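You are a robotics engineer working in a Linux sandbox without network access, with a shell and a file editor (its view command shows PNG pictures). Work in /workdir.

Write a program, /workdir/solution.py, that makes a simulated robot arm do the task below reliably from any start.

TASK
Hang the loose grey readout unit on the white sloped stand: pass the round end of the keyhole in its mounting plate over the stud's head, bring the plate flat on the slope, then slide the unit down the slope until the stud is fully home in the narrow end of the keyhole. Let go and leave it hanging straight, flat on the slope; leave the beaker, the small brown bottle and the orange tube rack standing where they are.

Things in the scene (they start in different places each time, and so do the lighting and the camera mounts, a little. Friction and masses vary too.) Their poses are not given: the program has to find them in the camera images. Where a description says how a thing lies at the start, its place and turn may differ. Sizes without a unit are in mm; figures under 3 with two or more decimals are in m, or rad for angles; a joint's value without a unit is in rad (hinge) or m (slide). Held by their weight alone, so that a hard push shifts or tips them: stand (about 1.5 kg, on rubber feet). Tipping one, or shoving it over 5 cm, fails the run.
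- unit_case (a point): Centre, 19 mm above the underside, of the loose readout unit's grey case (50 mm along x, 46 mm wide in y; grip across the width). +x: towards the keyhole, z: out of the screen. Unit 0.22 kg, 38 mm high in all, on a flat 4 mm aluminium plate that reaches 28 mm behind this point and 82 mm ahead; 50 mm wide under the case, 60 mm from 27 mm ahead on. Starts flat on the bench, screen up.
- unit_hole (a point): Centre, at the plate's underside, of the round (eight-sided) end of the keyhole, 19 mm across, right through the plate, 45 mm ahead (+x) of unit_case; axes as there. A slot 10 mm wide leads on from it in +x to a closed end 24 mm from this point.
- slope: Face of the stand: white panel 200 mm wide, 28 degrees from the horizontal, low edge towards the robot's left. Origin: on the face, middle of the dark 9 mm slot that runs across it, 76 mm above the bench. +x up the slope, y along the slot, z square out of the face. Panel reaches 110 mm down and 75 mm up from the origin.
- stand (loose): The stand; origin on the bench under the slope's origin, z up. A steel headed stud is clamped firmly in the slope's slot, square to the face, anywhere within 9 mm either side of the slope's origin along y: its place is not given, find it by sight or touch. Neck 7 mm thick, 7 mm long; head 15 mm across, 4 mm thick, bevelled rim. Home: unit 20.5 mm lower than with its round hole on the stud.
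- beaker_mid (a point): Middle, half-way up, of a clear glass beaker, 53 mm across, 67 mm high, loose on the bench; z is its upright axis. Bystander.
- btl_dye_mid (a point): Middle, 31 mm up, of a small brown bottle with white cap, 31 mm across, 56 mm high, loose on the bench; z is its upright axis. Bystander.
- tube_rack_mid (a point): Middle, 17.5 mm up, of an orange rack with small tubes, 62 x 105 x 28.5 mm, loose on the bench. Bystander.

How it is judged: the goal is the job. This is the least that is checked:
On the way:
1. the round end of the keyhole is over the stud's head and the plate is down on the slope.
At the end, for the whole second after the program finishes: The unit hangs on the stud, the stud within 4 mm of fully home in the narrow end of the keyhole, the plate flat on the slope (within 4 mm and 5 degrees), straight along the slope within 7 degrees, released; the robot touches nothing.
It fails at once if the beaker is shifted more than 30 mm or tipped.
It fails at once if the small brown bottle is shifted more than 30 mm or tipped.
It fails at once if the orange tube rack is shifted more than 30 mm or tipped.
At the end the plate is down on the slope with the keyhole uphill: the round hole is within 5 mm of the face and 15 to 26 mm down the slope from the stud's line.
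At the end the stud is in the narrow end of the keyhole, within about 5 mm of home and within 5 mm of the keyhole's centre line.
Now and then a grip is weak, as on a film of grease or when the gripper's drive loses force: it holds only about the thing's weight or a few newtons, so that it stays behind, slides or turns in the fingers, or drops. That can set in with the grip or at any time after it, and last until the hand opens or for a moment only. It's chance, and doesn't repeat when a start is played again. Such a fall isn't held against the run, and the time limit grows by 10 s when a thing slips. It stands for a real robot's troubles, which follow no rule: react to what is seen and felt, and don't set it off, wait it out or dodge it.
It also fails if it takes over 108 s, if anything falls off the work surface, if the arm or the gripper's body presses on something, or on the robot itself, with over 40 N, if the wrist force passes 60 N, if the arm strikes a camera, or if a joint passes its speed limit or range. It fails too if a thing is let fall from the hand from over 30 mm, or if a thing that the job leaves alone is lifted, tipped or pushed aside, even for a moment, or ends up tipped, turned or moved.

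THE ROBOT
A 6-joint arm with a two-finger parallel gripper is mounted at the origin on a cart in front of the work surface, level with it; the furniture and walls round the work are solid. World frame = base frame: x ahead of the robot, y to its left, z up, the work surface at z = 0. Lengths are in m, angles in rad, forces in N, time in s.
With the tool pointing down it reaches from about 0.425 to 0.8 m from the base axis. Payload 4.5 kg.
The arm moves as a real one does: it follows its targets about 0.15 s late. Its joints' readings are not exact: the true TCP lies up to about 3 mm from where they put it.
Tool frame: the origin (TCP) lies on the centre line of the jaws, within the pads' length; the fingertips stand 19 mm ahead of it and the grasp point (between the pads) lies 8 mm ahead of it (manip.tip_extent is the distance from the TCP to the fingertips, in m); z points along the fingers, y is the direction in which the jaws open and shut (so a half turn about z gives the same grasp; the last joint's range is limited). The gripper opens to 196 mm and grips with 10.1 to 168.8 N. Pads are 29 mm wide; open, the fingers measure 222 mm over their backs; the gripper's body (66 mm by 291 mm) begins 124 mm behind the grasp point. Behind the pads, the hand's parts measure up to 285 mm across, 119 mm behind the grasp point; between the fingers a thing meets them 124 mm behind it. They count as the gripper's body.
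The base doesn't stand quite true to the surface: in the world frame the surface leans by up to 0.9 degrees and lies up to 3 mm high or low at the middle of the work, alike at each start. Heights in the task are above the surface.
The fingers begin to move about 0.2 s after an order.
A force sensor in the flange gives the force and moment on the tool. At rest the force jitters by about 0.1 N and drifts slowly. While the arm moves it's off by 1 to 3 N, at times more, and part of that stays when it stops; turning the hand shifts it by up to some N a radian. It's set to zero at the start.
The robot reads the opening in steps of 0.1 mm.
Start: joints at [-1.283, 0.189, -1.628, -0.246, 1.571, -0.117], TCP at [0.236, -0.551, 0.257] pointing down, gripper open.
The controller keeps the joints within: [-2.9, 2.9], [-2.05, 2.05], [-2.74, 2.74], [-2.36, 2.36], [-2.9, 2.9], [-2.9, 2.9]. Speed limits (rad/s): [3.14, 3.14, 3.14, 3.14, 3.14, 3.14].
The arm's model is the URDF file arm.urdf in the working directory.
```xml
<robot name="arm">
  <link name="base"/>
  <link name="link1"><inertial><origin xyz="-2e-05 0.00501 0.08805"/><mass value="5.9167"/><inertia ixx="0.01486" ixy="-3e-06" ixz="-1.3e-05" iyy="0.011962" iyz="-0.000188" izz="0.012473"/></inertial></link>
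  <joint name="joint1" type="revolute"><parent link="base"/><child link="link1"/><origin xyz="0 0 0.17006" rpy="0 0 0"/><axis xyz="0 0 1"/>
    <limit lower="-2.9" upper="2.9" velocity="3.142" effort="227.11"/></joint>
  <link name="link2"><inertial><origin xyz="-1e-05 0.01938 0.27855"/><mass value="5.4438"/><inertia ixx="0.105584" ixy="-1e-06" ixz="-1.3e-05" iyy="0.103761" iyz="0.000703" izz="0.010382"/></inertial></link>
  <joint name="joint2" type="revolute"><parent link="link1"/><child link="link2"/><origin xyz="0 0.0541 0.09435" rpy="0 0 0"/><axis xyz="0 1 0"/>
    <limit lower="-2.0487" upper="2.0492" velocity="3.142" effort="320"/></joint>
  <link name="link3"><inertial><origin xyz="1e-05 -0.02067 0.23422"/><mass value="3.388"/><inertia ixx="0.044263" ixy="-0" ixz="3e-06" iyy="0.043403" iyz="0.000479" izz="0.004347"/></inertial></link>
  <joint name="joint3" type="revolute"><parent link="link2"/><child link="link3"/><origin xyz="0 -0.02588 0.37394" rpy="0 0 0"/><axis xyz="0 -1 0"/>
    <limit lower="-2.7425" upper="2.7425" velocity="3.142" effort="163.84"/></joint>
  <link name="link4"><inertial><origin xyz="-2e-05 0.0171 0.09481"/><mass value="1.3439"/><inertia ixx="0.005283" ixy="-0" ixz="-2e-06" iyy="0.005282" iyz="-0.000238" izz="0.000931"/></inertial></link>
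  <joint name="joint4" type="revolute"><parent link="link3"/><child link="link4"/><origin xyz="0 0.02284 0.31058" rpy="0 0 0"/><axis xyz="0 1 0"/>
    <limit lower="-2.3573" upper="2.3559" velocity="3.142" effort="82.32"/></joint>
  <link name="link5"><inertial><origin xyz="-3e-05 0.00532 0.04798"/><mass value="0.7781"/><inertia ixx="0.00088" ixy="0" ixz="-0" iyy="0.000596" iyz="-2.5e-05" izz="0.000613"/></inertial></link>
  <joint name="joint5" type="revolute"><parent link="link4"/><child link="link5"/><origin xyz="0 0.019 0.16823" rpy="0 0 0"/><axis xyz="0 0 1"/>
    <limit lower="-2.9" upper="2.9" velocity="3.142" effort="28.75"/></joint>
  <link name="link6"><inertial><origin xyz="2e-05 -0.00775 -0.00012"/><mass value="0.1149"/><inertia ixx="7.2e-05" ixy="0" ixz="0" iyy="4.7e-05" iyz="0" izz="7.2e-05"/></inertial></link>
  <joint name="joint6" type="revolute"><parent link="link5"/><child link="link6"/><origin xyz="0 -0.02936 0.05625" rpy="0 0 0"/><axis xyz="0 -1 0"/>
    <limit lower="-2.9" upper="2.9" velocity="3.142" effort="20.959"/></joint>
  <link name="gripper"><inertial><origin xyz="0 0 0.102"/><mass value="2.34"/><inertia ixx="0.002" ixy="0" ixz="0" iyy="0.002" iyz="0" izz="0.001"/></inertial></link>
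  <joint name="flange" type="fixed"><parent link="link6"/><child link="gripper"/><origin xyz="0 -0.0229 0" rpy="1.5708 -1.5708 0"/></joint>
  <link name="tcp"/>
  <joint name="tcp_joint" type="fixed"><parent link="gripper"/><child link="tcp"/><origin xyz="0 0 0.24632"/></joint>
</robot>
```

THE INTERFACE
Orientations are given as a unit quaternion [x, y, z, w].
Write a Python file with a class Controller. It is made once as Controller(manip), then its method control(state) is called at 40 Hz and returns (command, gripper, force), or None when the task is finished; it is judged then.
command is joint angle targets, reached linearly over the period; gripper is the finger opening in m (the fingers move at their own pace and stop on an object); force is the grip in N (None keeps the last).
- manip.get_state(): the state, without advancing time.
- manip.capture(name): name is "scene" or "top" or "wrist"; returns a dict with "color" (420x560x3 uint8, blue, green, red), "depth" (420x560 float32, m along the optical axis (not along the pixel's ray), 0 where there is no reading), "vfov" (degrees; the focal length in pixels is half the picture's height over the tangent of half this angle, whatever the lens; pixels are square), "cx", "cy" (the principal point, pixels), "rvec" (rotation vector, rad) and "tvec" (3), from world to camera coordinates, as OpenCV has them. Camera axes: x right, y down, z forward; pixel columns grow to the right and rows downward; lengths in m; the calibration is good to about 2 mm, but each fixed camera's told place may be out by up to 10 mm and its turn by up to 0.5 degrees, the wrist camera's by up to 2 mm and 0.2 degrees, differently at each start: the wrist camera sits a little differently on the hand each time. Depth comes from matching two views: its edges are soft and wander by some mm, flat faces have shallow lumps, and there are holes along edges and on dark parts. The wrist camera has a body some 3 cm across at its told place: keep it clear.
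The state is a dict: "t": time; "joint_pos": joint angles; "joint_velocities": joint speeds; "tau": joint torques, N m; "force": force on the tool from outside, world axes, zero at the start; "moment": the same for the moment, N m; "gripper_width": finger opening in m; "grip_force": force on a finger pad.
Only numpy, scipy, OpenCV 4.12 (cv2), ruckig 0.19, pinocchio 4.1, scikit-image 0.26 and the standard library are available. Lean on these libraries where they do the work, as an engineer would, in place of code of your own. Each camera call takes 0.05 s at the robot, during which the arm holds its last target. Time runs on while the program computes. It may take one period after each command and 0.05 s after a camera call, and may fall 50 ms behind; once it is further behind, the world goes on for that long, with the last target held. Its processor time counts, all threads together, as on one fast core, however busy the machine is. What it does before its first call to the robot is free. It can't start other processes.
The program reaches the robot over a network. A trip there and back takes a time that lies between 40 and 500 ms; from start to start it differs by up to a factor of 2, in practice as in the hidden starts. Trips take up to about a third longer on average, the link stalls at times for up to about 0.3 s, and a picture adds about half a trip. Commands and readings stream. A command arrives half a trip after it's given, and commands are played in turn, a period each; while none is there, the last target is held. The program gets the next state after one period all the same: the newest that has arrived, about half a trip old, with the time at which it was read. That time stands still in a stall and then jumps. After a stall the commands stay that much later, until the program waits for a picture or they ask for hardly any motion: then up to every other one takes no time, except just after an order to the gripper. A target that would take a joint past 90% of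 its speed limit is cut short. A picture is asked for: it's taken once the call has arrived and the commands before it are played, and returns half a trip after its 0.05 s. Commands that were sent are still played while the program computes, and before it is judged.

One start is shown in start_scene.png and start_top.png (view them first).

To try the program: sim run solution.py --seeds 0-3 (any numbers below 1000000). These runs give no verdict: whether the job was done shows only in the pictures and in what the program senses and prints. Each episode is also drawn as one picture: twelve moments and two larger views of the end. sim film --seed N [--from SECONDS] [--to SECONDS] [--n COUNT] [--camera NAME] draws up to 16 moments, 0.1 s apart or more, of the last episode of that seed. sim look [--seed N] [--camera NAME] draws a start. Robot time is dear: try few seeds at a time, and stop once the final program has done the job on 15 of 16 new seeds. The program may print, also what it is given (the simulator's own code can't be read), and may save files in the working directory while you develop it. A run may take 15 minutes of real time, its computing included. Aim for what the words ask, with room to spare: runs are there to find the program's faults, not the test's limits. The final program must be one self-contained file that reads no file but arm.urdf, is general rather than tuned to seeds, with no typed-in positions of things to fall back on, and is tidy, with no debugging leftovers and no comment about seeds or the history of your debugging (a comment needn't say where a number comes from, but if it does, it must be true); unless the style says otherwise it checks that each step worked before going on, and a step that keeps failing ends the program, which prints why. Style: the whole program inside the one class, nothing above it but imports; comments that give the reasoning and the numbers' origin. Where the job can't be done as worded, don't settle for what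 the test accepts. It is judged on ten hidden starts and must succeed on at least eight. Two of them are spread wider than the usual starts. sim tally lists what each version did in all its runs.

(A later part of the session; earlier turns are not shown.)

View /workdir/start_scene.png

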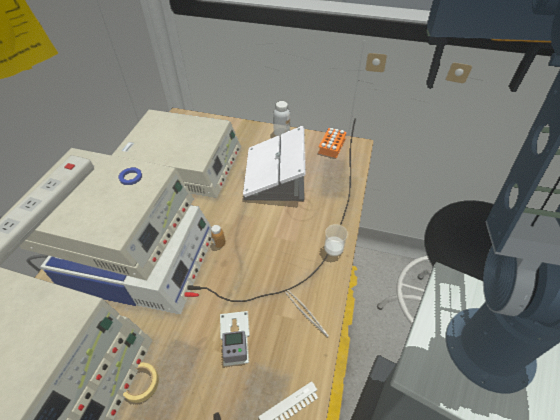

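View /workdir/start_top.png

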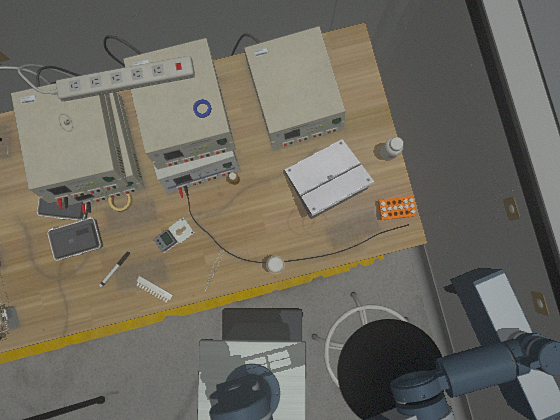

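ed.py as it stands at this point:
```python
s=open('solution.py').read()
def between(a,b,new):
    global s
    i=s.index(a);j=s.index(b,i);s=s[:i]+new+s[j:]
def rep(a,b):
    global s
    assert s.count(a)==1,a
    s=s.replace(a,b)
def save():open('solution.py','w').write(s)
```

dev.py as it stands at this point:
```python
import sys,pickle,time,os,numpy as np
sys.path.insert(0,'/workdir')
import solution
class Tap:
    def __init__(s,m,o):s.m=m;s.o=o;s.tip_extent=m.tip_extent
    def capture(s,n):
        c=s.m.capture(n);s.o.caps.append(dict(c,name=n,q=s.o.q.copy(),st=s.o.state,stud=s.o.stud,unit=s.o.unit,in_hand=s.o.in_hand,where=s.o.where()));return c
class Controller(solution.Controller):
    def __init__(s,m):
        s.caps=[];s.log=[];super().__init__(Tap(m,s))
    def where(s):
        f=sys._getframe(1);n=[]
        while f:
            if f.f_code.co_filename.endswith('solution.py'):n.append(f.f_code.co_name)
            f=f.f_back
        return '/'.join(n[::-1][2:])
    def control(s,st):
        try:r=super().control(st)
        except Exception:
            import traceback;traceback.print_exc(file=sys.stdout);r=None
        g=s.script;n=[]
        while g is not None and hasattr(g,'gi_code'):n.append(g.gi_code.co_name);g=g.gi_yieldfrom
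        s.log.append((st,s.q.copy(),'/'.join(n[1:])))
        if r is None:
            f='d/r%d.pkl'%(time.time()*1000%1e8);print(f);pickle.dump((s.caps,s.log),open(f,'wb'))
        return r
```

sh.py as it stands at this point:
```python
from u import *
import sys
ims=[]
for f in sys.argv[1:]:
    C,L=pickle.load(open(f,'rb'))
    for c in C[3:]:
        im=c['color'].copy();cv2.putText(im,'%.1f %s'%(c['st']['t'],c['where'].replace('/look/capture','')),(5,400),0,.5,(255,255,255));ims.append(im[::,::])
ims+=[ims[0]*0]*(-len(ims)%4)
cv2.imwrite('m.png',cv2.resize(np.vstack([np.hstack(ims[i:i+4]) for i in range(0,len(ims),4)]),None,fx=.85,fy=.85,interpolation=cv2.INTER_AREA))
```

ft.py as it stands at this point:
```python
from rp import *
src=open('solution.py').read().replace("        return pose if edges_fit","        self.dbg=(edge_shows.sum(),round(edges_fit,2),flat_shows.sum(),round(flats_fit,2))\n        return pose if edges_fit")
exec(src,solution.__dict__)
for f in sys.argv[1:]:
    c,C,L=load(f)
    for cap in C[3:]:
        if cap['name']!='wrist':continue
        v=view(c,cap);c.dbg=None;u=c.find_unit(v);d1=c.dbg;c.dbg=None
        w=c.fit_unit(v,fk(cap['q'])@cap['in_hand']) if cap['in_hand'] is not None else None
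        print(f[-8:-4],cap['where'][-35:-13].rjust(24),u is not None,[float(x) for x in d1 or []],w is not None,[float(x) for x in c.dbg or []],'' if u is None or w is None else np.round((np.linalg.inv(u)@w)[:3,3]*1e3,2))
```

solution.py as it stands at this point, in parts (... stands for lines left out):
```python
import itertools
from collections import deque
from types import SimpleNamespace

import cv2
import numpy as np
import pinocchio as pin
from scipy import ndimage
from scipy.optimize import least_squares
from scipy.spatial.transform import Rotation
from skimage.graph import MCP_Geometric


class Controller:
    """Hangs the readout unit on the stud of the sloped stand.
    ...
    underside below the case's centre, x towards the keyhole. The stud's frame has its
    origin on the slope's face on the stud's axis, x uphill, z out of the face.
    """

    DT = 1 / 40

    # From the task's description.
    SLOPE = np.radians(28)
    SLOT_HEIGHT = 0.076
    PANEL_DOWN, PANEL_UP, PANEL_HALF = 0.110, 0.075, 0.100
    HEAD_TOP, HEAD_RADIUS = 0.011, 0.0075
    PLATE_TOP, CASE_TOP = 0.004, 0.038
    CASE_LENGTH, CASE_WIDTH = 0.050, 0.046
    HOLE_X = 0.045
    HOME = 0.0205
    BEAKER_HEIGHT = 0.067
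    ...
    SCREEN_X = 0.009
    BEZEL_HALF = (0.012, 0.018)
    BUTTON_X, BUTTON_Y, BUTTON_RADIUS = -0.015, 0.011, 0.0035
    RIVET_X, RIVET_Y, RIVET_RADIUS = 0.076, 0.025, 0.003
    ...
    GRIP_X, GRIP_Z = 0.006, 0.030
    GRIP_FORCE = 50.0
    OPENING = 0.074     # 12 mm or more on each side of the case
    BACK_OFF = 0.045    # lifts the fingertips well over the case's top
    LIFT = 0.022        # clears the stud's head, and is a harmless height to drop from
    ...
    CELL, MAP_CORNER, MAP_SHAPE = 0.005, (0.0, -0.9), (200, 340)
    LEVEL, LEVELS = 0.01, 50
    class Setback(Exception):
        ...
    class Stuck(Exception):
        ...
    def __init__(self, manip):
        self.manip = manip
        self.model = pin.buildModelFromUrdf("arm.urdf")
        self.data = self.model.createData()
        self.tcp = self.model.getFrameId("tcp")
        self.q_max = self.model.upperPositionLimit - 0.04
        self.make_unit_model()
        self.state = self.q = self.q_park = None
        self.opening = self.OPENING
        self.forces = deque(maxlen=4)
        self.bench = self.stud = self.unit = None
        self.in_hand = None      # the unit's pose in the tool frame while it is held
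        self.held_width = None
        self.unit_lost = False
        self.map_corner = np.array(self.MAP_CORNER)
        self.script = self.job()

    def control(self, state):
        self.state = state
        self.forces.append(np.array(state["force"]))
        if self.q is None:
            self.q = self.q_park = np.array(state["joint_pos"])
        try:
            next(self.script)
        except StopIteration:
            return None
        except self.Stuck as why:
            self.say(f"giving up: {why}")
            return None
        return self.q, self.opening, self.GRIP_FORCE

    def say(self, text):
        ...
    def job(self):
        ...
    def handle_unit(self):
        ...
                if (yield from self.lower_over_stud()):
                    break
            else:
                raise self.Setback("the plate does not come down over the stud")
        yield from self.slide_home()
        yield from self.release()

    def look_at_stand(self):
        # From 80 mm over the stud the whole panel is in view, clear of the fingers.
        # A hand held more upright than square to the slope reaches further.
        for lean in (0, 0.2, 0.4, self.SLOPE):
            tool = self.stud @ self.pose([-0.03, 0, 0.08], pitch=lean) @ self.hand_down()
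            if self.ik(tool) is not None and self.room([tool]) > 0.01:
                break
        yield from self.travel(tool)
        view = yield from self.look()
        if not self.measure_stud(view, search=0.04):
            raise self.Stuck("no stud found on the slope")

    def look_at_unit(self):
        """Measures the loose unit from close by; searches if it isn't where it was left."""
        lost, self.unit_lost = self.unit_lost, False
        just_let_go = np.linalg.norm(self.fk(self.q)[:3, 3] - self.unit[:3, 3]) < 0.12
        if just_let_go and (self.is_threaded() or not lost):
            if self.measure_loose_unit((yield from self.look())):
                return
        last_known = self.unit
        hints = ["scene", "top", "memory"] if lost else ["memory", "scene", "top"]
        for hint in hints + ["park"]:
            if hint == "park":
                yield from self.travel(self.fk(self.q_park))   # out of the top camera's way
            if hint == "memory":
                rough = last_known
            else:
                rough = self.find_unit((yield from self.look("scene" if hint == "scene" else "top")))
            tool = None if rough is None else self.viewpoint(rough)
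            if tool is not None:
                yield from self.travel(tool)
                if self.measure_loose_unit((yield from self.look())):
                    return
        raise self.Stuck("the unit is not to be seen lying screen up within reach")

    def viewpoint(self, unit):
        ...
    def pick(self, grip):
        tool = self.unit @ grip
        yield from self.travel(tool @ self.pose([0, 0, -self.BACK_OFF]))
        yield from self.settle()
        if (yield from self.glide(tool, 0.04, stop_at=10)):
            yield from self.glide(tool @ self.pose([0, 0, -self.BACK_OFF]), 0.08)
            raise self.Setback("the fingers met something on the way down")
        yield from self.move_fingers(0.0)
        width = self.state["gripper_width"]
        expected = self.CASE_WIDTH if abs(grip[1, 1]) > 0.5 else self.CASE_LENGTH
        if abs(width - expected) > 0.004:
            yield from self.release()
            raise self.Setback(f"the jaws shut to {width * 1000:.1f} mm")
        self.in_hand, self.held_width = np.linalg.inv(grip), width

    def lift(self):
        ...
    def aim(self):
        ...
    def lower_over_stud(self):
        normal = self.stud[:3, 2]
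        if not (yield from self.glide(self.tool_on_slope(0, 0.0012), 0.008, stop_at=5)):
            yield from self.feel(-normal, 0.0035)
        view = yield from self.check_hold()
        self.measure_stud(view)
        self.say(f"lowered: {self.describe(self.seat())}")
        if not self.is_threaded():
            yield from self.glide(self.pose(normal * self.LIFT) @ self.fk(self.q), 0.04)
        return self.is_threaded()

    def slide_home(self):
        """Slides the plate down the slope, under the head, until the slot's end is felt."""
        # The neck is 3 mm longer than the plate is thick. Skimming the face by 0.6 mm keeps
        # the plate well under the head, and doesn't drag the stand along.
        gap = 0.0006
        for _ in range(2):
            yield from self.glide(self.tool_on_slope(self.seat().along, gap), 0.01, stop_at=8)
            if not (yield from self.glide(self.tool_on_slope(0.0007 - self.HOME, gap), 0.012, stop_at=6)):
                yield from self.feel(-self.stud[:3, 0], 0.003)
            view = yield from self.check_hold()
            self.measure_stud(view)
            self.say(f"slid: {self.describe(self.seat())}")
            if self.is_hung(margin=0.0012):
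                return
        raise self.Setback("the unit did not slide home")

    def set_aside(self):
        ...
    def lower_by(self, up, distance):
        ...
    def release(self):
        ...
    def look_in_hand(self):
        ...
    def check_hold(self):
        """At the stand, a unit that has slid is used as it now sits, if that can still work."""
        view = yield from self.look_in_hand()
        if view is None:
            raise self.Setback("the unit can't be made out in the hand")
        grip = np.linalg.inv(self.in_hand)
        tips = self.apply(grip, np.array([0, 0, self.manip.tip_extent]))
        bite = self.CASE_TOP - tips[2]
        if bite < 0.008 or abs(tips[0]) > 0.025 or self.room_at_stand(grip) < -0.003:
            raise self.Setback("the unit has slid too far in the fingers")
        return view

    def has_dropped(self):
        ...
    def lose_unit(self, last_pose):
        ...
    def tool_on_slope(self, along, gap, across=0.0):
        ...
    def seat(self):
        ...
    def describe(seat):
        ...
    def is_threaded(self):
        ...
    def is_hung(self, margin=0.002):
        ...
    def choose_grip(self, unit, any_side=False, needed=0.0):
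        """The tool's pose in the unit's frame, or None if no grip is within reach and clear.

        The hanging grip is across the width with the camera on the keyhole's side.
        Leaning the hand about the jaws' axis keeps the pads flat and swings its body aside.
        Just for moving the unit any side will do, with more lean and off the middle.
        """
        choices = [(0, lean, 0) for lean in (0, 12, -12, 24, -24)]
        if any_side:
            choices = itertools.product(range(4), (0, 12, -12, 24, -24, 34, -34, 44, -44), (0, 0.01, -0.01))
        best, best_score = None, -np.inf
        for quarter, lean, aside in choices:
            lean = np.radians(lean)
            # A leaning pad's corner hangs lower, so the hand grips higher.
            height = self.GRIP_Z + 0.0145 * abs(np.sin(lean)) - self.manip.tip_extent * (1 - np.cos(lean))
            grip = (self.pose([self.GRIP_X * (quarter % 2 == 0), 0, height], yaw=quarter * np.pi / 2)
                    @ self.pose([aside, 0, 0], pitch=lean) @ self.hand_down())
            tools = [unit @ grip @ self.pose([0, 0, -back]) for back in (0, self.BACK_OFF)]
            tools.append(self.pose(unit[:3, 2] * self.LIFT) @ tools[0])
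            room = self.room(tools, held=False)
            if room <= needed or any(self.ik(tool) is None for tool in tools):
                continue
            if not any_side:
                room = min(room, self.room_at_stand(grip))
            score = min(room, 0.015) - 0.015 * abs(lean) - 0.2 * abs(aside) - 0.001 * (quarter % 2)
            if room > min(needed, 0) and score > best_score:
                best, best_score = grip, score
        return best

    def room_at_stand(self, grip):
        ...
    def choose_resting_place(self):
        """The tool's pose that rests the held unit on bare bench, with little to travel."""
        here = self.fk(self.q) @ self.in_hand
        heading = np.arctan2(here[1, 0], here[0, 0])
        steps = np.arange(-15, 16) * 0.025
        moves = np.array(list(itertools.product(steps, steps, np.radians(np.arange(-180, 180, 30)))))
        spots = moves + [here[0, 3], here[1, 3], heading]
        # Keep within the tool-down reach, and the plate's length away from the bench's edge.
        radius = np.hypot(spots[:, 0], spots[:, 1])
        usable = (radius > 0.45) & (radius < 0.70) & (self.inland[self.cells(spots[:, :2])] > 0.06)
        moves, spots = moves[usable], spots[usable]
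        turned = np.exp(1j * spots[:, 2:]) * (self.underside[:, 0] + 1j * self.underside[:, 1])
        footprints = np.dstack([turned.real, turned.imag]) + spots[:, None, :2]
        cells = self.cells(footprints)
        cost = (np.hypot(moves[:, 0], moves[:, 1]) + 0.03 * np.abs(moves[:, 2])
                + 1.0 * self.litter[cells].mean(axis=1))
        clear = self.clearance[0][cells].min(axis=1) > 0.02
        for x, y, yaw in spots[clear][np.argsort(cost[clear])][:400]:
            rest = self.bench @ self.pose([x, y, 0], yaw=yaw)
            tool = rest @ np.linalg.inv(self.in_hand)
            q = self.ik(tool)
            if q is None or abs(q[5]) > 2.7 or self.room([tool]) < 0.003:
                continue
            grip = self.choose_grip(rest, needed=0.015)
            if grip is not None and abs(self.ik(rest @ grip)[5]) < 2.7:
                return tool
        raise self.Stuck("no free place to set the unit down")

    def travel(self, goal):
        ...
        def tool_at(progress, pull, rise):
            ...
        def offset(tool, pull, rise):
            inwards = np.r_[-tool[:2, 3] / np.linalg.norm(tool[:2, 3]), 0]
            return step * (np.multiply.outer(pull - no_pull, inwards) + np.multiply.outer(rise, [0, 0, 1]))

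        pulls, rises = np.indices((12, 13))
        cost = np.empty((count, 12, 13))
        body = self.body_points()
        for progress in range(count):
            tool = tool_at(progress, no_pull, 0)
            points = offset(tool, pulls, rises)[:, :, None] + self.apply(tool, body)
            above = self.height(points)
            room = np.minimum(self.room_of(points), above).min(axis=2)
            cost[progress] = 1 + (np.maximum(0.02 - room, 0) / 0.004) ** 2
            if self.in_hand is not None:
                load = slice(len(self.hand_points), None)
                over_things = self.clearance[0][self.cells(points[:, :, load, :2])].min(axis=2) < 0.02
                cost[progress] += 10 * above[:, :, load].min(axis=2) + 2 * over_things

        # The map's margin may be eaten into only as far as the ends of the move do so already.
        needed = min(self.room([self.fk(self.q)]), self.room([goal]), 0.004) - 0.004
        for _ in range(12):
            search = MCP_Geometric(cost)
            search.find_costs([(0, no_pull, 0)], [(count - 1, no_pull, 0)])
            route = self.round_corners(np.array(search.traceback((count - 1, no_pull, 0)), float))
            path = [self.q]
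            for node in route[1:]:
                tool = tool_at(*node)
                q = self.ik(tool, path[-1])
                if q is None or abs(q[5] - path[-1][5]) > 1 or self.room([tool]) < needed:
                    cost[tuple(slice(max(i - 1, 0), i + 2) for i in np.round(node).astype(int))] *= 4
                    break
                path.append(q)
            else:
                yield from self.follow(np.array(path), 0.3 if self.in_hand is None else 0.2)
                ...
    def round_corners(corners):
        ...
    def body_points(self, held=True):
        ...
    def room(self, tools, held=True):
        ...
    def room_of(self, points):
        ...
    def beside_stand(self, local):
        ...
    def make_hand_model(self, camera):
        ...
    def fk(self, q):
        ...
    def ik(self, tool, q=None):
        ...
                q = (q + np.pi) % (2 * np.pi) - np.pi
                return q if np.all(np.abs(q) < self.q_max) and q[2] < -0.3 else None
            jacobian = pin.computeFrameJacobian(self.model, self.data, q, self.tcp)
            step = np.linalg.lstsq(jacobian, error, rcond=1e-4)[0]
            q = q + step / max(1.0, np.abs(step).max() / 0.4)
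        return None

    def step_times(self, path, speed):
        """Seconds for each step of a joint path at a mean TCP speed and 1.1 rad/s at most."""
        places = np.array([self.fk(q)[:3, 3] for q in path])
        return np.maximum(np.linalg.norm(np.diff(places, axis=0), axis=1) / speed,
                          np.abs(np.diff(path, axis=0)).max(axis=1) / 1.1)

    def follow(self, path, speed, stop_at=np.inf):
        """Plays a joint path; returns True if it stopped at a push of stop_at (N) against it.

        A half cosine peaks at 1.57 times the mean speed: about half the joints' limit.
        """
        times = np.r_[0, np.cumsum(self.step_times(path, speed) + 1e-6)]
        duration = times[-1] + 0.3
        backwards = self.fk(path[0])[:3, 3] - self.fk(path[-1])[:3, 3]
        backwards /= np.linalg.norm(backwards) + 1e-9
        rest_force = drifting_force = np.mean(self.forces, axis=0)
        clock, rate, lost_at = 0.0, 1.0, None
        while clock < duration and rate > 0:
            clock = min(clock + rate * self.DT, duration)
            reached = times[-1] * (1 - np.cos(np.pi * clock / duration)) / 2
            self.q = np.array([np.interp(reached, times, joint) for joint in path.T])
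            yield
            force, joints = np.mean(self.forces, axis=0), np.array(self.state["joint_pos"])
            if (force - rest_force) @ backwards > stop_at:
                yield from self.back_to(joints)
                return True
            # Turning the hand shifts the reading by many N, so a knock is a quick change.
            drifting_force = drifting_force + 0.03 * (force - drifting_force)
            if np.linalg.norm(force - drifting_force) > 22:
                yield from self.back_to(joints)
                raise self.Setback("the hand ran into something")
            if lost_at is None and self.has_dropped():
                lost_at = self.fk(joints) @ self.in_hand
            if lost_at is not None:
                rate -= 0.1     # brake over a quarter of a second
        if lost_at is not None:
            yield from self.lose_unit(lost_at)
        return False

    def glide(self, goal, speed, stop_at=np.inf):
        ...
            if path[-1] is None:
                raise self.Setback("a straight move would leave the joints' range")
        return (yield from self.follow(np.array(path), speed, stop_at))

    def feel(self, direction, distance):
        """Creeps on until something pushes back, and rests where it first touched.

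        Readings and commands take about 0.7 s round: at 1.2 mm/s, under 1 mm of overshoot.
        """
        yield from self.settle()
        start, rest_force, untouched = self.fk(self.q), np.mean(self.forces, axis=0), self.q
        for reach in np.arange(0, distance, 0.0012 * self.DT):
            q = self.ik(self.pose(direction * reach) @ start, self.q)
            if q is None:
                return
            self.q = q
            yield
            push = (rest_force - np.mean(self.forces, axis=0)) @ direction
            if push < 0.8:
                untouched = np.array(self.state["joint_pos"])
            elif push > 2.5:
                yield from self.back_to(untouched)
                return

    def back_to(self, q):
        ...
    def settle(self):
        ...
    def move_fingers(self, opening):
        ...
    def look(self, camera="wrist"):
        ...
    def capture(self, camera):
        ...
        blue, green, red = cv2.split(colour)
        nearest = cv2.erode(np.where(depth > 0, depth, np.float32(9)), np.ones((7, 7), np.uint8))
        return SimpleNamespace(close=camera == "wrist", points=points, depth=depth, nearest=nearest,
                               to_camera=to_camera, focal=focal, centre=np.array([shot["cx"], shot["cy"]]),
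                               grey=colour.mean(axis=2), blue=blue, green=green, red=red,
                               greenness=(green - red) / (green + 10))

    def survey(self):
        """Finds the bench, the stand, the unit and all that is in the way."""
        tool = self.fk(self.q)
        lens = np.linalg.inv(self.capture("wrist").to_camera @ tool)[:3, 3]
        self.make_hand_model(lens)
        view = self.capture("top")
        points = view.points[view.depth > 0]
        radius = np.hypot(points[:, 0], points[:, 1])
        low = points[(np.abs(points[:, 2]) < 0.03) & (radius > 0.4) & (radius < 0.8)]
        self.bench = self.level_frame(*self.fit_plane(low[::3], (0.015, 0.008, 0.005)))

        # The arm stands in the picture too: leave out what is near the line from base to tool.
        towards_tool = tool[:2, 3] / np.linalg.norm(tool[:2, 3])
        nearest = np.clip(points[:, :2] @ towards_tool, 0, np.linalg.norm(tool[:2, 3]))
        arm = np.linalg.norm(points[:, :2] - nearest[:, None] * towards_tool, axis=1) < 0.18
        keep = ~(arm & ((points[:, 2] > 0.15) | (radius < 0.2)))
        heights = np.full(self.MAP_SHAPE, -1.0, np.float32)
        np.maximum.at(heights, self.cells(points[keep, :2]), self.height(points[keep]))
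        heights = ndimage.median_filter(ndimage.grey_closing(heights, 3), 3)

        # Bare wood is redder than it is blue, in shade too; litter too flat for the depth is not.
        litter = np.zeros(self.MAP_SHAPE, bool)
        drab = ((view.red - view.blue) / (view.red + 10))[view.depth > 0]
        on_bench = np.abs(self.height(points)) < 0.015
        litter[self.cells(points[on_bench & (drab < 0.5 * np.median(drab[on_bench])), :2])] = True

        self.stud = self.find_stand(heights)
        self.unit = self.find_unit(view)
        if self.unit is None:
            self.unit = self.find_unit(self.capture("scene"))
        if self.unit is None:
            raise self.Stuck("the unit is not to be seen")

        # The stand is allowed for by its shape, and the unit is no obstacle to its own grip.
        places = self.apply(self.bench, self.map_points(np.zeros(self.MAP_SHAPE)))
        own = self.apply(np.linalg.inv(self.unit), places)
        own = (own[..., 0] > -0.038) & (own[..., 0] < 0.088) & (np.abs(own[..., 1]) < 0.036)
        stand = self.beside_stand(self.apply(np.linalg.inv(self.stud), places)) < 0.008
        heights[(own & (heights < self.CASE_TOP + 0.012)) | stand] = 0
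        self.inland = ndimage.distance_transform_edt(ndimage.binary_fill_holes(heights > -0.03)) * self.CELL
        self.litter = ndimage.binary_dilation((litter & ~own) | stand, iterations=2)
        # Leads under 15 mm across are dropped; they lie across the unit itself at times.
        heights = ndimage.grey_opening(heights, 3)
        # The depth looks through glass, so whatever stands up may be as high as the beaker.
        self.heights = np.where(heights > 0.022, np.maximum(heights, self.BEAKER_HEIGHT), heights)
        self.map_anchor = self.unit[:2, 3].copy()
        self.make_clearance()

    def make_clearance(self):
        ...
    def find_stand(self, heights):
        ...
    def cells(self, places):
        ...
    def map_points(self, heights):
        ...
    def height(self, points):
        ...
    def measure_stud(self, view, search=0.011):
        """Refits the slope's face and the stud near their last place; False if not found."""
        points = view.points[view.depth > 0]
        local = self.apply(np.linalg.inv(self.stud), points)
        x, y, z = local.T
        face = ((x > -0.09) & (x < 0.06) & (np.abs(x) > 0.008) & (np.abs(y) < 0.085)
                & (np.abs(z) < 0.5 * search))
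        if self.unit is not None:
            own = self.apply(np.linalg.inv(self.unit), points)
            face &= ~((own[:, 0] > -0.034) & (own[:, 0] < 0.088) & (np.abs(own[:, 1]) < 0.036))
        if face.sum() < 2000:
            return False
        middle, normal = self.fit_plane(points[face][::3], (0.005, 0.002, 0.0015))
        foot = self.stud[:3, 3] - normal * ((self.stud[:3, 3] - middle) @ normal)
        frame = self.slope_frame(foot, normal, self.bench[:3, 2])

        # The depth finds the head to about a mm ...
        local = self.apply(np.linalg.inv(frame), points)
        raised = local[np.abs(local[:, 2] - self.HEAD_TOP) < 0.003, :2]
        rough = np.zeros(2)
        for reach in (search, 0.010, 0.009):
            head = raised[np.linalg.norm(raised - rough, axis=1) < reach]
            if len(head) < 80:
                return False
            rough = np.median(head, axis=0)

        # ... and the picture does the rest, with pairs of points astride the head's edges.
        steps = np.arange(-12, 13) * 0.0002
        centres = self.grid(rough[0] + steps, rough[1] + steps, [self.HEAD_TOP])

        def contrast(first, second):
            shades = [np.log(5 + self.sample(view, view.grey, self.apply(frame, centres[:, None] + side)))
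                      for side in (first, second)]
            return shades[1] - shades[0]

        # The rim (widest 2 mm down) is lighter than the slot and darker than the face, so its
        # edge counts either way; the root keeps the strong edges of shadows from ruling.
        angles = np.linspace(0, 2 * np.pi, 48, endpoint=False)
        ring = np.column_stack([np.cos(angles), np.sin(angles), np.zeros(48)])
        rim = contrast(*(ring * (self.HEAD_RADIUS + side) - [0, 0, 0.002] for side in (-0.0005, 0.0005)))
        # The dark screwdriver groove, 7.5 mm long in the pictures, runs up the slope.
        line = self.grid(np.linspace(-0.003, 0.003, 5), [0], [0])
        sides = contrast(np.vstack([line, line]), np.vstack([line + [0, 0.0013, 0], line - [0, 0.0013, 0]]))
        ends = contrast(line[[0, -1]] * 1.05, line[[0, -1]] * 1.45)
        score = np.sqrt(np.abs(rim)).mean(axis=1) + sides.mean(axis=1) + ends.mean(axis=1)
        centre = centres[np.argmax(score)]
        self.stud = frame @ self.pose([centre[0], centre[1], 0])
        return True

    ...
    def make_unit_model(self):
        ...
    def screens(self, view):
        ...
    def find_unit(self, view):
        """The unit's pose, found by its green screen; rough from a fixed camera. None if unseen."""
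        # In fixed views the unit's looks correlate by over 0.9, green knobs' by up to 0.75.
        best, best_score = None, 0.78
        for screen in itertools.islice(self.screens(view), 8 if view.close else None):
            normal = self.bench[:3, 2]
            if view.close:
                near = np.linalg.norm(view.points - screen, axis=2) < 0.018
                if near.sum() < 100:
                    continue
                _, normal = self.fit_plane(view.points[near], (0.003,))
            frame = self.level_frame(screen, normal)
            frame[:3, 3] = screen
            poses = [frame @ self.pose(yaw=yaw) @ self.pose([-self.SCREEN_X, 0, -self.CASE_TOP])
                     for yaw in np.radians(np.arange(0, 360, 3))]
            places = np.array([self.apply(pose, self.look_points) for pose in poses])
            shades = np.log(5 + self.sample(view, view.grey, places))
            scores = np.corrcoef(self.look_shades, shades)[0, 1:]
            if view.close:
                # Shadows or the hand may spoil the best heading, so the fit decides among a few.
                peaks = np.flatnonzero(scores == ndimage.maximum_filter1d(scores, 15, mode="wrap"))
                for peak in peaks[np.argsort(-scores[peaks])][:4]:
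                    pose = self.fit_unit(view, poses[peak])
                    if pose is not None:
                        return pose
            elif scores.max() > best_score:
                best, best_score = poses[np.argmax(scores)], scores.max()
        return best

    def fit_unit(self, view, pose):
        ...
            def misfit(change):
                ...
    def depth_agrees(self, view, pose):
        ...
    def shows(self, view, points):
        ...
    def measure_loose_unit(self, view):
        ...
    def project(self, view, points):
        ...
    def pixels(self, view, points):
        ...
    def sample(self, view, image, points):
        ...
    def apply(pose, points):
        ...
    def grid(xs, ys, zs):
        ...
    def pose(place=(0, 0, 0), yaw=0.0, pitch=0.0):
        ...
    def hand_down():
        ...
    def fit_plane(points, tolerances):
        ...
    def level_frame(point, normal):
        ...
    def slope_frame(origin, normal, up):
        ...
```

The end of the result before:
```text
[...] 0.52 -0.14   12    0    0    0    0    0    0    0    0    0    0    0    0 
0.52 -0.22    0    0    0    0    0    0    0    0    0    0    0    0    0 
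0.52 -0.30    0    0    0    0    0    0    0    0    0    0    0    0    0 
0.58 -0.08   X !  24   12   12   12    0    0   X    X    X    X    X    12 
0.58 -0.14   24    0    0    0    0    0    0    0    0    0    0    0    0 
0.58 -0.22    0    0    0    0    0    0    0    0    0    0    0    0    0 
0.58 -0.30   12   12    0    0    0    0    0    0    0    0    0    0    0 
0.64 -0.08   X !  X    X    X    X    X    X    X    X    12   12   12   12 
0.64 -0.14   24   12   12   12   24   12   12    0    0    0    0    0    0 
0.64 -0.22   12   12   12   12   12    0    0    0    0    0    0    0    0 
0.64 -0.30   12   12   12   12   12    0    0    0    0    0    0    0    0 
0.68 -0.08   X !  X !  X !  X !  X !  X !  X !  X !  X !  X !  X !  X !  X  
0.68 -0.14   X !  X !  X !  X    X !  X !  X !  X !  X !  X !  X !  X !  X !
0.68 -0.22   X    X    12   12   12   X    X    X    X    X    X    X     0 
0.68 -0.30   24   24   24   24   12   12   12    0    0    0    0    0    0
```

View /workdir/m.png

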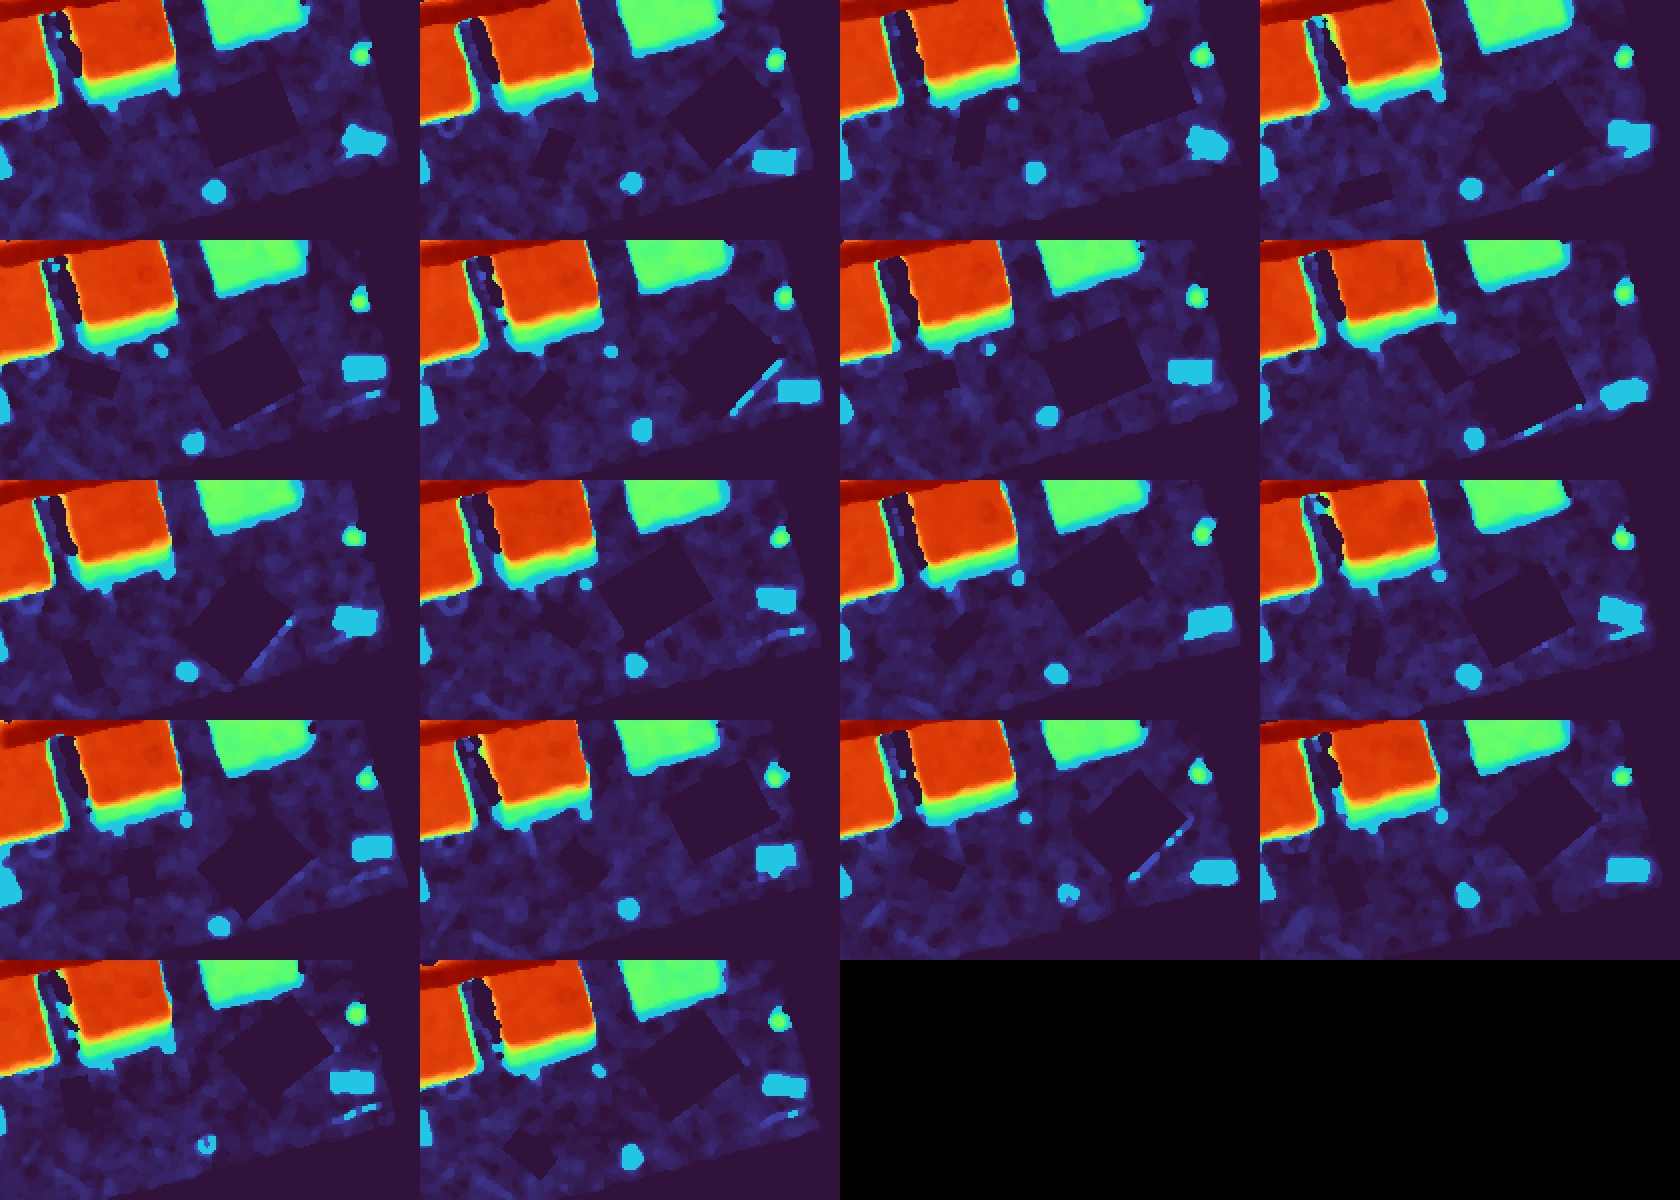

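```bash
cd /workdir; python3 - <<'E'
from ed import *
rep("import pinocchio as pin\n","import pinocchio as pin\nimport ruckig\n")
between("    def step_times","            force, joints = np.mean",'''    def step_times(self, path, speed):
        """Seconds for each step of a joint path, at a TCP speed and half the joints' speed limit."""
        places = np.array([self.fk(q)[:3, 3] for q in path])
        return np.maximum(np.linalg.norm(np.diff(places, axis=0), axis=1) / speed,
                          np.abs(np.diff(path, axis=0)).max(axis=1) / (np.pi / 2))

    def follow(self, path, speed, stop_at=np.inf):
        """Plays a joint path; returns True if it stopped at a push of stop_at (N) against it."""
        # Progress along the path is counted in seconds at full speed, reached in about 0.5 s.
        times = np.r_[0, np.cumsum(self.step_times(path, speed) + 1e-6)]
        pacer, wish, pace = ruckig.Ruckig(1, self.DT), ruckig.InputParameter(1), ruckig.OutputParameter(1)
        wish.current_position, wish.target_position = [0.0], [times[-1]]
        wish.max_velocity, wish.max_acceleration, wish.max_jerk = [1.0], [2.8], [20.0]
        backwards = self.fk(path[0])[:3, 3] - self.fk(path[-1])[:3, 3]
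        backwards /= np.linalg.norm(backwards) + 1e-9
        rest_force = drifting_force = np.mean(self.forces, axis=0)
        moving, lost_at = True, None
        while moving:
            moving = pacer.update(wish, pace) == ruckig.Result.Working
            pace.pass_to_input(wish)
            self.q = np.array([np.interp(pace.new_position[0], times, joint) for joint in path.T])
            yield
''')
rep('''            if lost_at is not None:
                rate -= 0.1     # brake over a quarter of a second
''','''                wish.control_interface = ruckig.ControlInterface.Velocity      # brake to a stop
''')
rep("0.3 if self.in_hand is None else 0.2)","0.42 if self.in_hand is None else 0.28)")
rep("self.glide(tool, 0.04, stop_at=10)","self.glide(tool, 0.045, stop_at=10)")
rep("self.tool_on_slope(0, 0.0012), 0.008,","self.tool_on_slope(0, 0.0012), 0.009,")
rep("gap), 0.012, stop_at=6)","gap), 0.014, stop_at=6)")
between("    def look_at_stand","    def look_at_unit",'''    def look_at_stand(self):
        # From 80 mm up, the stud and most of the panel are in view, clear of the fingers.
        # A hand held more upright than square to the slope reaches further.
        for lean in (0, 0.2, 0.4, self.SLOPE):
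            tool = self.stud @ self.pose([-0.03, 0, 0.08], pitch=lean) @ self.hand_down()
            if self.ik(tool) is not None and self.room([tool]) > 0.005:
                yield from self.travel(tool)
                if self.measure_stud((yield from self.look()), search=0.04):
                    return
        raise self.Stuck("no stud found on the slope from any view within reach")

''')
rep("        except self.Stuck as why:\n","        except (self.Stuck, self.Setback) as why:\n")
rep('''            if not any_side:
                room = min(room, self.room_at_stand(grip))
            score = min(room, 0.015) - 0.015 * abs(lean) - 0.2 * abs(aside) - 0.001 * (quarter % 2)
            if room > min(needed, 0) and score > best_score:
''','''            at_stand = np.inf if any_side else self.room_at_stand(grip)
            # Up to 15 mm, room comes first; then the plainest grip.
            score = min(room, at_stand, 0.015) - 0.015 * abs(lean) - 0.2 * abs(aside) - 0.001 * (quarter % 2)
            if at_stand > -0.003 and score > best_score:
''')
rep("self.room_at_stand(grip) < -0.003:","self.room_at_stand(grip) < -0.005:")
rep("# Keep within the tool-down reach, and the plate's length away from the bench's edge.","# Keep within the tool-down reach, and well in from the bench's edge.")
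rep("# The rim (widest 2 mm down) is lighter than the slot and darker than the face, so its\n        # edge counts either way; the root keeps the strong edges of shadows from ruling.","# The rim, taken at half the head's thickness, is lighter than the slot and darker than\n        # the face, so its edge counts either way; the root keeps shadows' strong edges from ruling.")
rep("over 0.9, green knobs' by up to 0.75.","over 0.9, other green patches' by up to 0.75.")
rep("Readings and commands take about 0.7 s round: at 1.2 mm/s, under 1 mm of overshoot.","The link and the arm's lag take about 0.65 s: at 1.2 mm/s, under 1 mm of overshoot.")
rep("        self.map_corner = np.array(self.MAP_CORNER)\n","        self.map_corner = np.array(self.MAP_CORNER)\n        self.map_anchor = None   # where the top camera put the unit, until a close look corrects it\n        self.heights = self.clearance = self.litter = self.inland = self.hand_points = None\n")
rep("        self.heights = np.where(","        self.heights = np.where(")
rep("SLOPE = np.radians(28)","SLOPE = np.radians(28)")
rep('''    def survey(self):
        """Finds the bench, the stand, the unit and all that is in the way."""
''','''    def survey(self):
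        """Finds the bench, the stand, the unit and all that is in the way."""
''')
rep("        if self.unit is not None:\n            own = self.apply(np.linalg.inv(self.unit), points)\n            face &= ~(","        own = self.apply(np.linalg.inv(self.unit), points)     # the plate is not the face\n        face &= ~(")
save()
E
cat > tA.py <<'E'
import sys;sys.path.insert(0,'/workdir')
import dev,numpy as np
class Controller(dev.Controller):
    def room_at_stand(s,g):
        return super().room_at_stand(g) if abs(g[0,2]-SIN)<.12 else -1
E
(cat tA.py; echo "SIN=-.45")>tP.py;(cat tA.py; echo "SIN=.45")>tN.py
cat > tB.py <<'E'
import sys;sys.path.insert(0,'/workdir')
import dev,numpy as np
class Controller(dev.Controller):
    k=0
    def aim(s):
        s.k+=1
        if s.k==1:s.in_hand=s.in_hand@s.pose([.006,0,.003],pitch=-.07)
        yield from super().aim()
        if s.k==1:raise s.Setback('test: forced return to the bench')
E
sim run tP.py --seeds 1;sim run tN.py --seeds 3;sim run tB.py --seeds 5
```

```text
seed 1: ran (38.03 s, 1.32 s of it while the program computed)
  peaks (forces smoothed over 0.04 s; joint_speed as a share of its limit): {'wrist_N': 7.36, 'joint_speed': 0.5}
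  printed:
    [ 26.7 s] lowered: hole -0.4 mm along, 0.3 across, 0.4 up; tilt 0.2, skew -0.1 degrees
    [ 32.4 s] slid: hole -21.1 mm along, 0.2 across, 0.8 up; tilt 0.0, skew 0.1 degrees
    [ 36.2 s] let go: hole -20.9 mm along, 0.2 across, 0.0 up; tilt 0.8, skew -0.0 degrees
    [ 36.2 s] the unit hangs on the stud
    d/r19624100.pkl
seed 1 drawn, picture: /workdir/pics/film_36_1.png
1 run
seed 3: ran (37.57 s, 1.03 s of it while the program computed)
  peaks (forces smoothed over 0.04 s; joint_speed as a share of its limit): {'wrist_N': 7.5, 'joint_speed': 0.5}
  printed:
    [ 26.8 s] lowered: hole 0.5 mm along, -0.0 across, 0.2 up; tilt 0.1, skew -0.1 degrees
    [ 32.4 s] slid: hole -20.9 mm along, -0.4 across, 0.7 up; tilt 0.2, skew 0.1 degrees
    [ 35.9 s] let go: hole -20.6 mm along, -0.3 across, 0.1 up; tilt 0.3, skew 0.3 degrees
    [ 35.9 s] the unit hangs on the stud
    d/r19689002.pkl
seed 3 drawn, picture: /workdir/pics/film_37_3.png
1 run
seed 5: ran (53.08 s, 1.14 s of it while the program computed)
  peaks (forces smoothed over 0.04 s; joint_speed as a share of its limit): {'wrist_N': 6.91, 'joint_speed': 0.5}
  printed:
    [ 20.1 s] setback: test: forced return to the bench
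    [ 42.1 s] lowered: hole -0.2 mm along, -0.0 across, 0.1 up; tilt 0.3, skew 0.0 degrees
    [ 48.1 s] slid: hole -20.8 mm along, 0.2 across, 0.7 up; tilt 0.3, skew -0.1 degrees
    [ 51.4 s] let go: hole -20.7 mm along, 0.3 across, 0.1 up; tilt 0.2, skew -0.1 degrees
    [ 51.4 s] the unit hangs on the stud
    d/r19773318.pkl
seed 5 drawn, picture: /workdir/pics/film_38_5.png
1 run
```

```bash
cd /workdir; md5sum solution.py; sim run solution.py --seeds 2000-2007 | grep -v drawn
```

```text
507d95f162de4576b155476aae2b40bf  solution.py
seed 2000: ran (21.56 s, 0.96 s of it while the program computed)
  peaks (forces smoothed over 0.04 s; joint_speed as a share of its limit): {'wrist_N': 3.34, 'joint_speed': 0.5}
  printed:
    [ 19.9 s] giving up: the unit is not to be seen lying screen up within reach
seed 2001: ran (37.71 s, 0.81 s of it while the program computed)
  peaks (forces smoothed over 0.04 s; joint_speed as a share of its limit): {'wrist_N': 7.05, 'joint_speed': 0.5}
  printed:
    [ 26.6 s] lowered: hole -0.4 mm along, -0.3 across, 0.2 up; tilt 0.3, skew 0.1 degrees
    [ 32.2 s] slid: hole -21.0 mm along, 0.7 across, 0.9 up; tilt 0.3, skew -0.0 degrees
    [ 35.9 s] let go: hole -20.7 mm along, 0.4 across, 0.1 up; tilt 0.3, skew -0.1 degrees
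    [ 35.9 s] the unit hangs on the stud
seed 2002: ran (63.72 s, 1.23 s of it while the program computed)
  peaks (forces smoothed over 0.04 s; joint_speed as a share of its limit): {'wrist_N': 7.67, 'joint_speed': 0.5}
  printed:
    [ 11.0 s] no room for the hanging grip: moving the unit first
    [ 51.3 s] lowered: hole -0.1 mm along, -0.0 across, 0.1 up; tilt 0.4, skew 0.0 degrees
    [ 57.9 s] slid: hole -20.9 mm along, 0.2 across, 0.9 up; tilt 0.3, skew -0.0 degrees
    [ 61.9 s] let go: hole -20.7 mm along, -0.2 across, 0.1 up; tilt 0.3, skew -0.3 degrees
    [ 61.9 s] the unit hangs on the stud
seed 2003: ran (34.75 s, 0.51 s of it while the program computed)
  peaks (forces smoothed over 0.04 s; joint_speed as a share of its limit): {'wrist_N': 6.63, 'joint_speed': 0.5}
  printed:
    [ 24.2 s] lowered: hole -0.3 mm along, -0.1 across, 0.2 up; tilt 0.1, skew -0.1 degrees
    [ 29.6 s] slid: hole -21.0 mm along, 0.3 across, 0.7 up; tilt 0.2, skew -0.0 degrees
    [ 33.1 s] let go: hole -20.5 mm along, 0.5 across, 0.0 up; tilt 0.4, skew -0.1 degrees
    [ 33.1 s] the unit hangs on the stud
seed 2004: ran (49.3 s, 0.63 s of it while the program computed)
  peaks (forces smoothed over 0.04 s; joint_speed as a share of its limit): {'wrist_N': 6.55, 'joint_speed': 0.5}
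  printed:
    [  8.0 s] no room for the hanging grip: moving the unit first
    [ 38.8 s] lowered: hole -0.1 mm along, 0.5 across, 0.4 up; tilt 0.2, skew -0.2 degrees
    [ 44.1 s] slid: hole -21.4 mm along, 0.2 across, 0.8 up; tilt 0.1, skew -0.0 degrees
    [ 47.6 s] let go: hole -21.1 mm along, 0.2 across, 0.1 up; tilt 0.6, skew 0.0 degrees
    [ 47.6 s] the unit hangs on the stud
seed 2005: ran (36.29 s, 0.96 s of it while the program computed)
  peaks (forces smoothed over 0.04 s; joint_speed as a share of its limit): {'wrist_N': 5.99, 'joint_speed': 0.5}
  printed:
    [ 24.4 s] lowered: hole -0.0 mm along, -0.3 across, 0.5 up; tilt 0.3, skew -0.2 degrees
    [ 31.4 s] slid: hole -21.1 mm along, 0.2 across, 0.6 up; tilt 0.7, skew 0.3 degrees
    [ 34.7 s] let go: hole -20.7 mm along, 0.2 across, 0.0 up; tilt 0.3, skew 0.2 degrees
    [ 34.7 s] the unit hangs on the stud
seed 2006: ran (36.78 s, 1.25 s of it while the program computed)
  peaks (forces smoothed over 0.04 s; joint_speed as a share of its limit): {'wrist_N': 6.49, 'joint_speed': 0.5}
  printed:
    [ 25.9 s] lowered: hole -0.1 mm along, 0.5 across, 0.4 up; tilt 0.1, skew -0.0 degrees
    [ 31.9 s] slid: hole -20.9 mm along, -0.0 across, 0.7 up; tilt 0.2, skew 0.1 degrees
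    [ 35.1 s] let go: hole -20.8 mm along, -0.3 across, 0.2 up; tilt 0.4, skew 0.1 degrees
    [ 35.1 s] the unit hangs on the stud
seed 2007: ran (36.39 s, 0.61 s of it while the program computed)
  peaks (forces smoothed over 0.04 s; joint_speed as a share of its limit): {'wrist_N': 7.15, 'joint_speed': 0.5}
  printed:
    [ 25.0 s] lowered: hole 0.2 mm along, 0.3 across, 0.3 up; tilt 0.3, skew -0.1 degrees
    [ 31.2 s] slid: hole -20.8 mm along, 0.1 across, 0.6 up; tilt 0.5, skew 0.1 degrees
    [ 34.7 s] let go: hole -20.8 mm along, -0.2 across, 0.2 up; tilt 0.2, skew 0.2 degrees
    [ 34.7 s] the unit hangs on the stud
8 run
```

```bash
cd /workdir; sim run dev.py --seeds 2000 | tee o.txt; f=$(grep -o 'd/r.*pkl' o.txt); python3 sh.py $f; python3 ft.py $f
```

View /workdir/m.png

```text
seed 2000: ran (21.57 s, 0.99 s of it while the program computed)
  peaks (forces smoothed over 0.04 s; joint_speed as a share of its limit): {'wrist_N': 3.34, 'joint_speed': 0.5}
  printed:
    [ 19.9 s] giving up: the unit is not to be seen lying screen up within reach
    d/r19994521.pkl
seed 2000 drawn, picture: /workdir/pics/film_47_2000.png
1 run
4521             look_at_unit False [] False [] 
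4521             look_at_unit False [] False []
```

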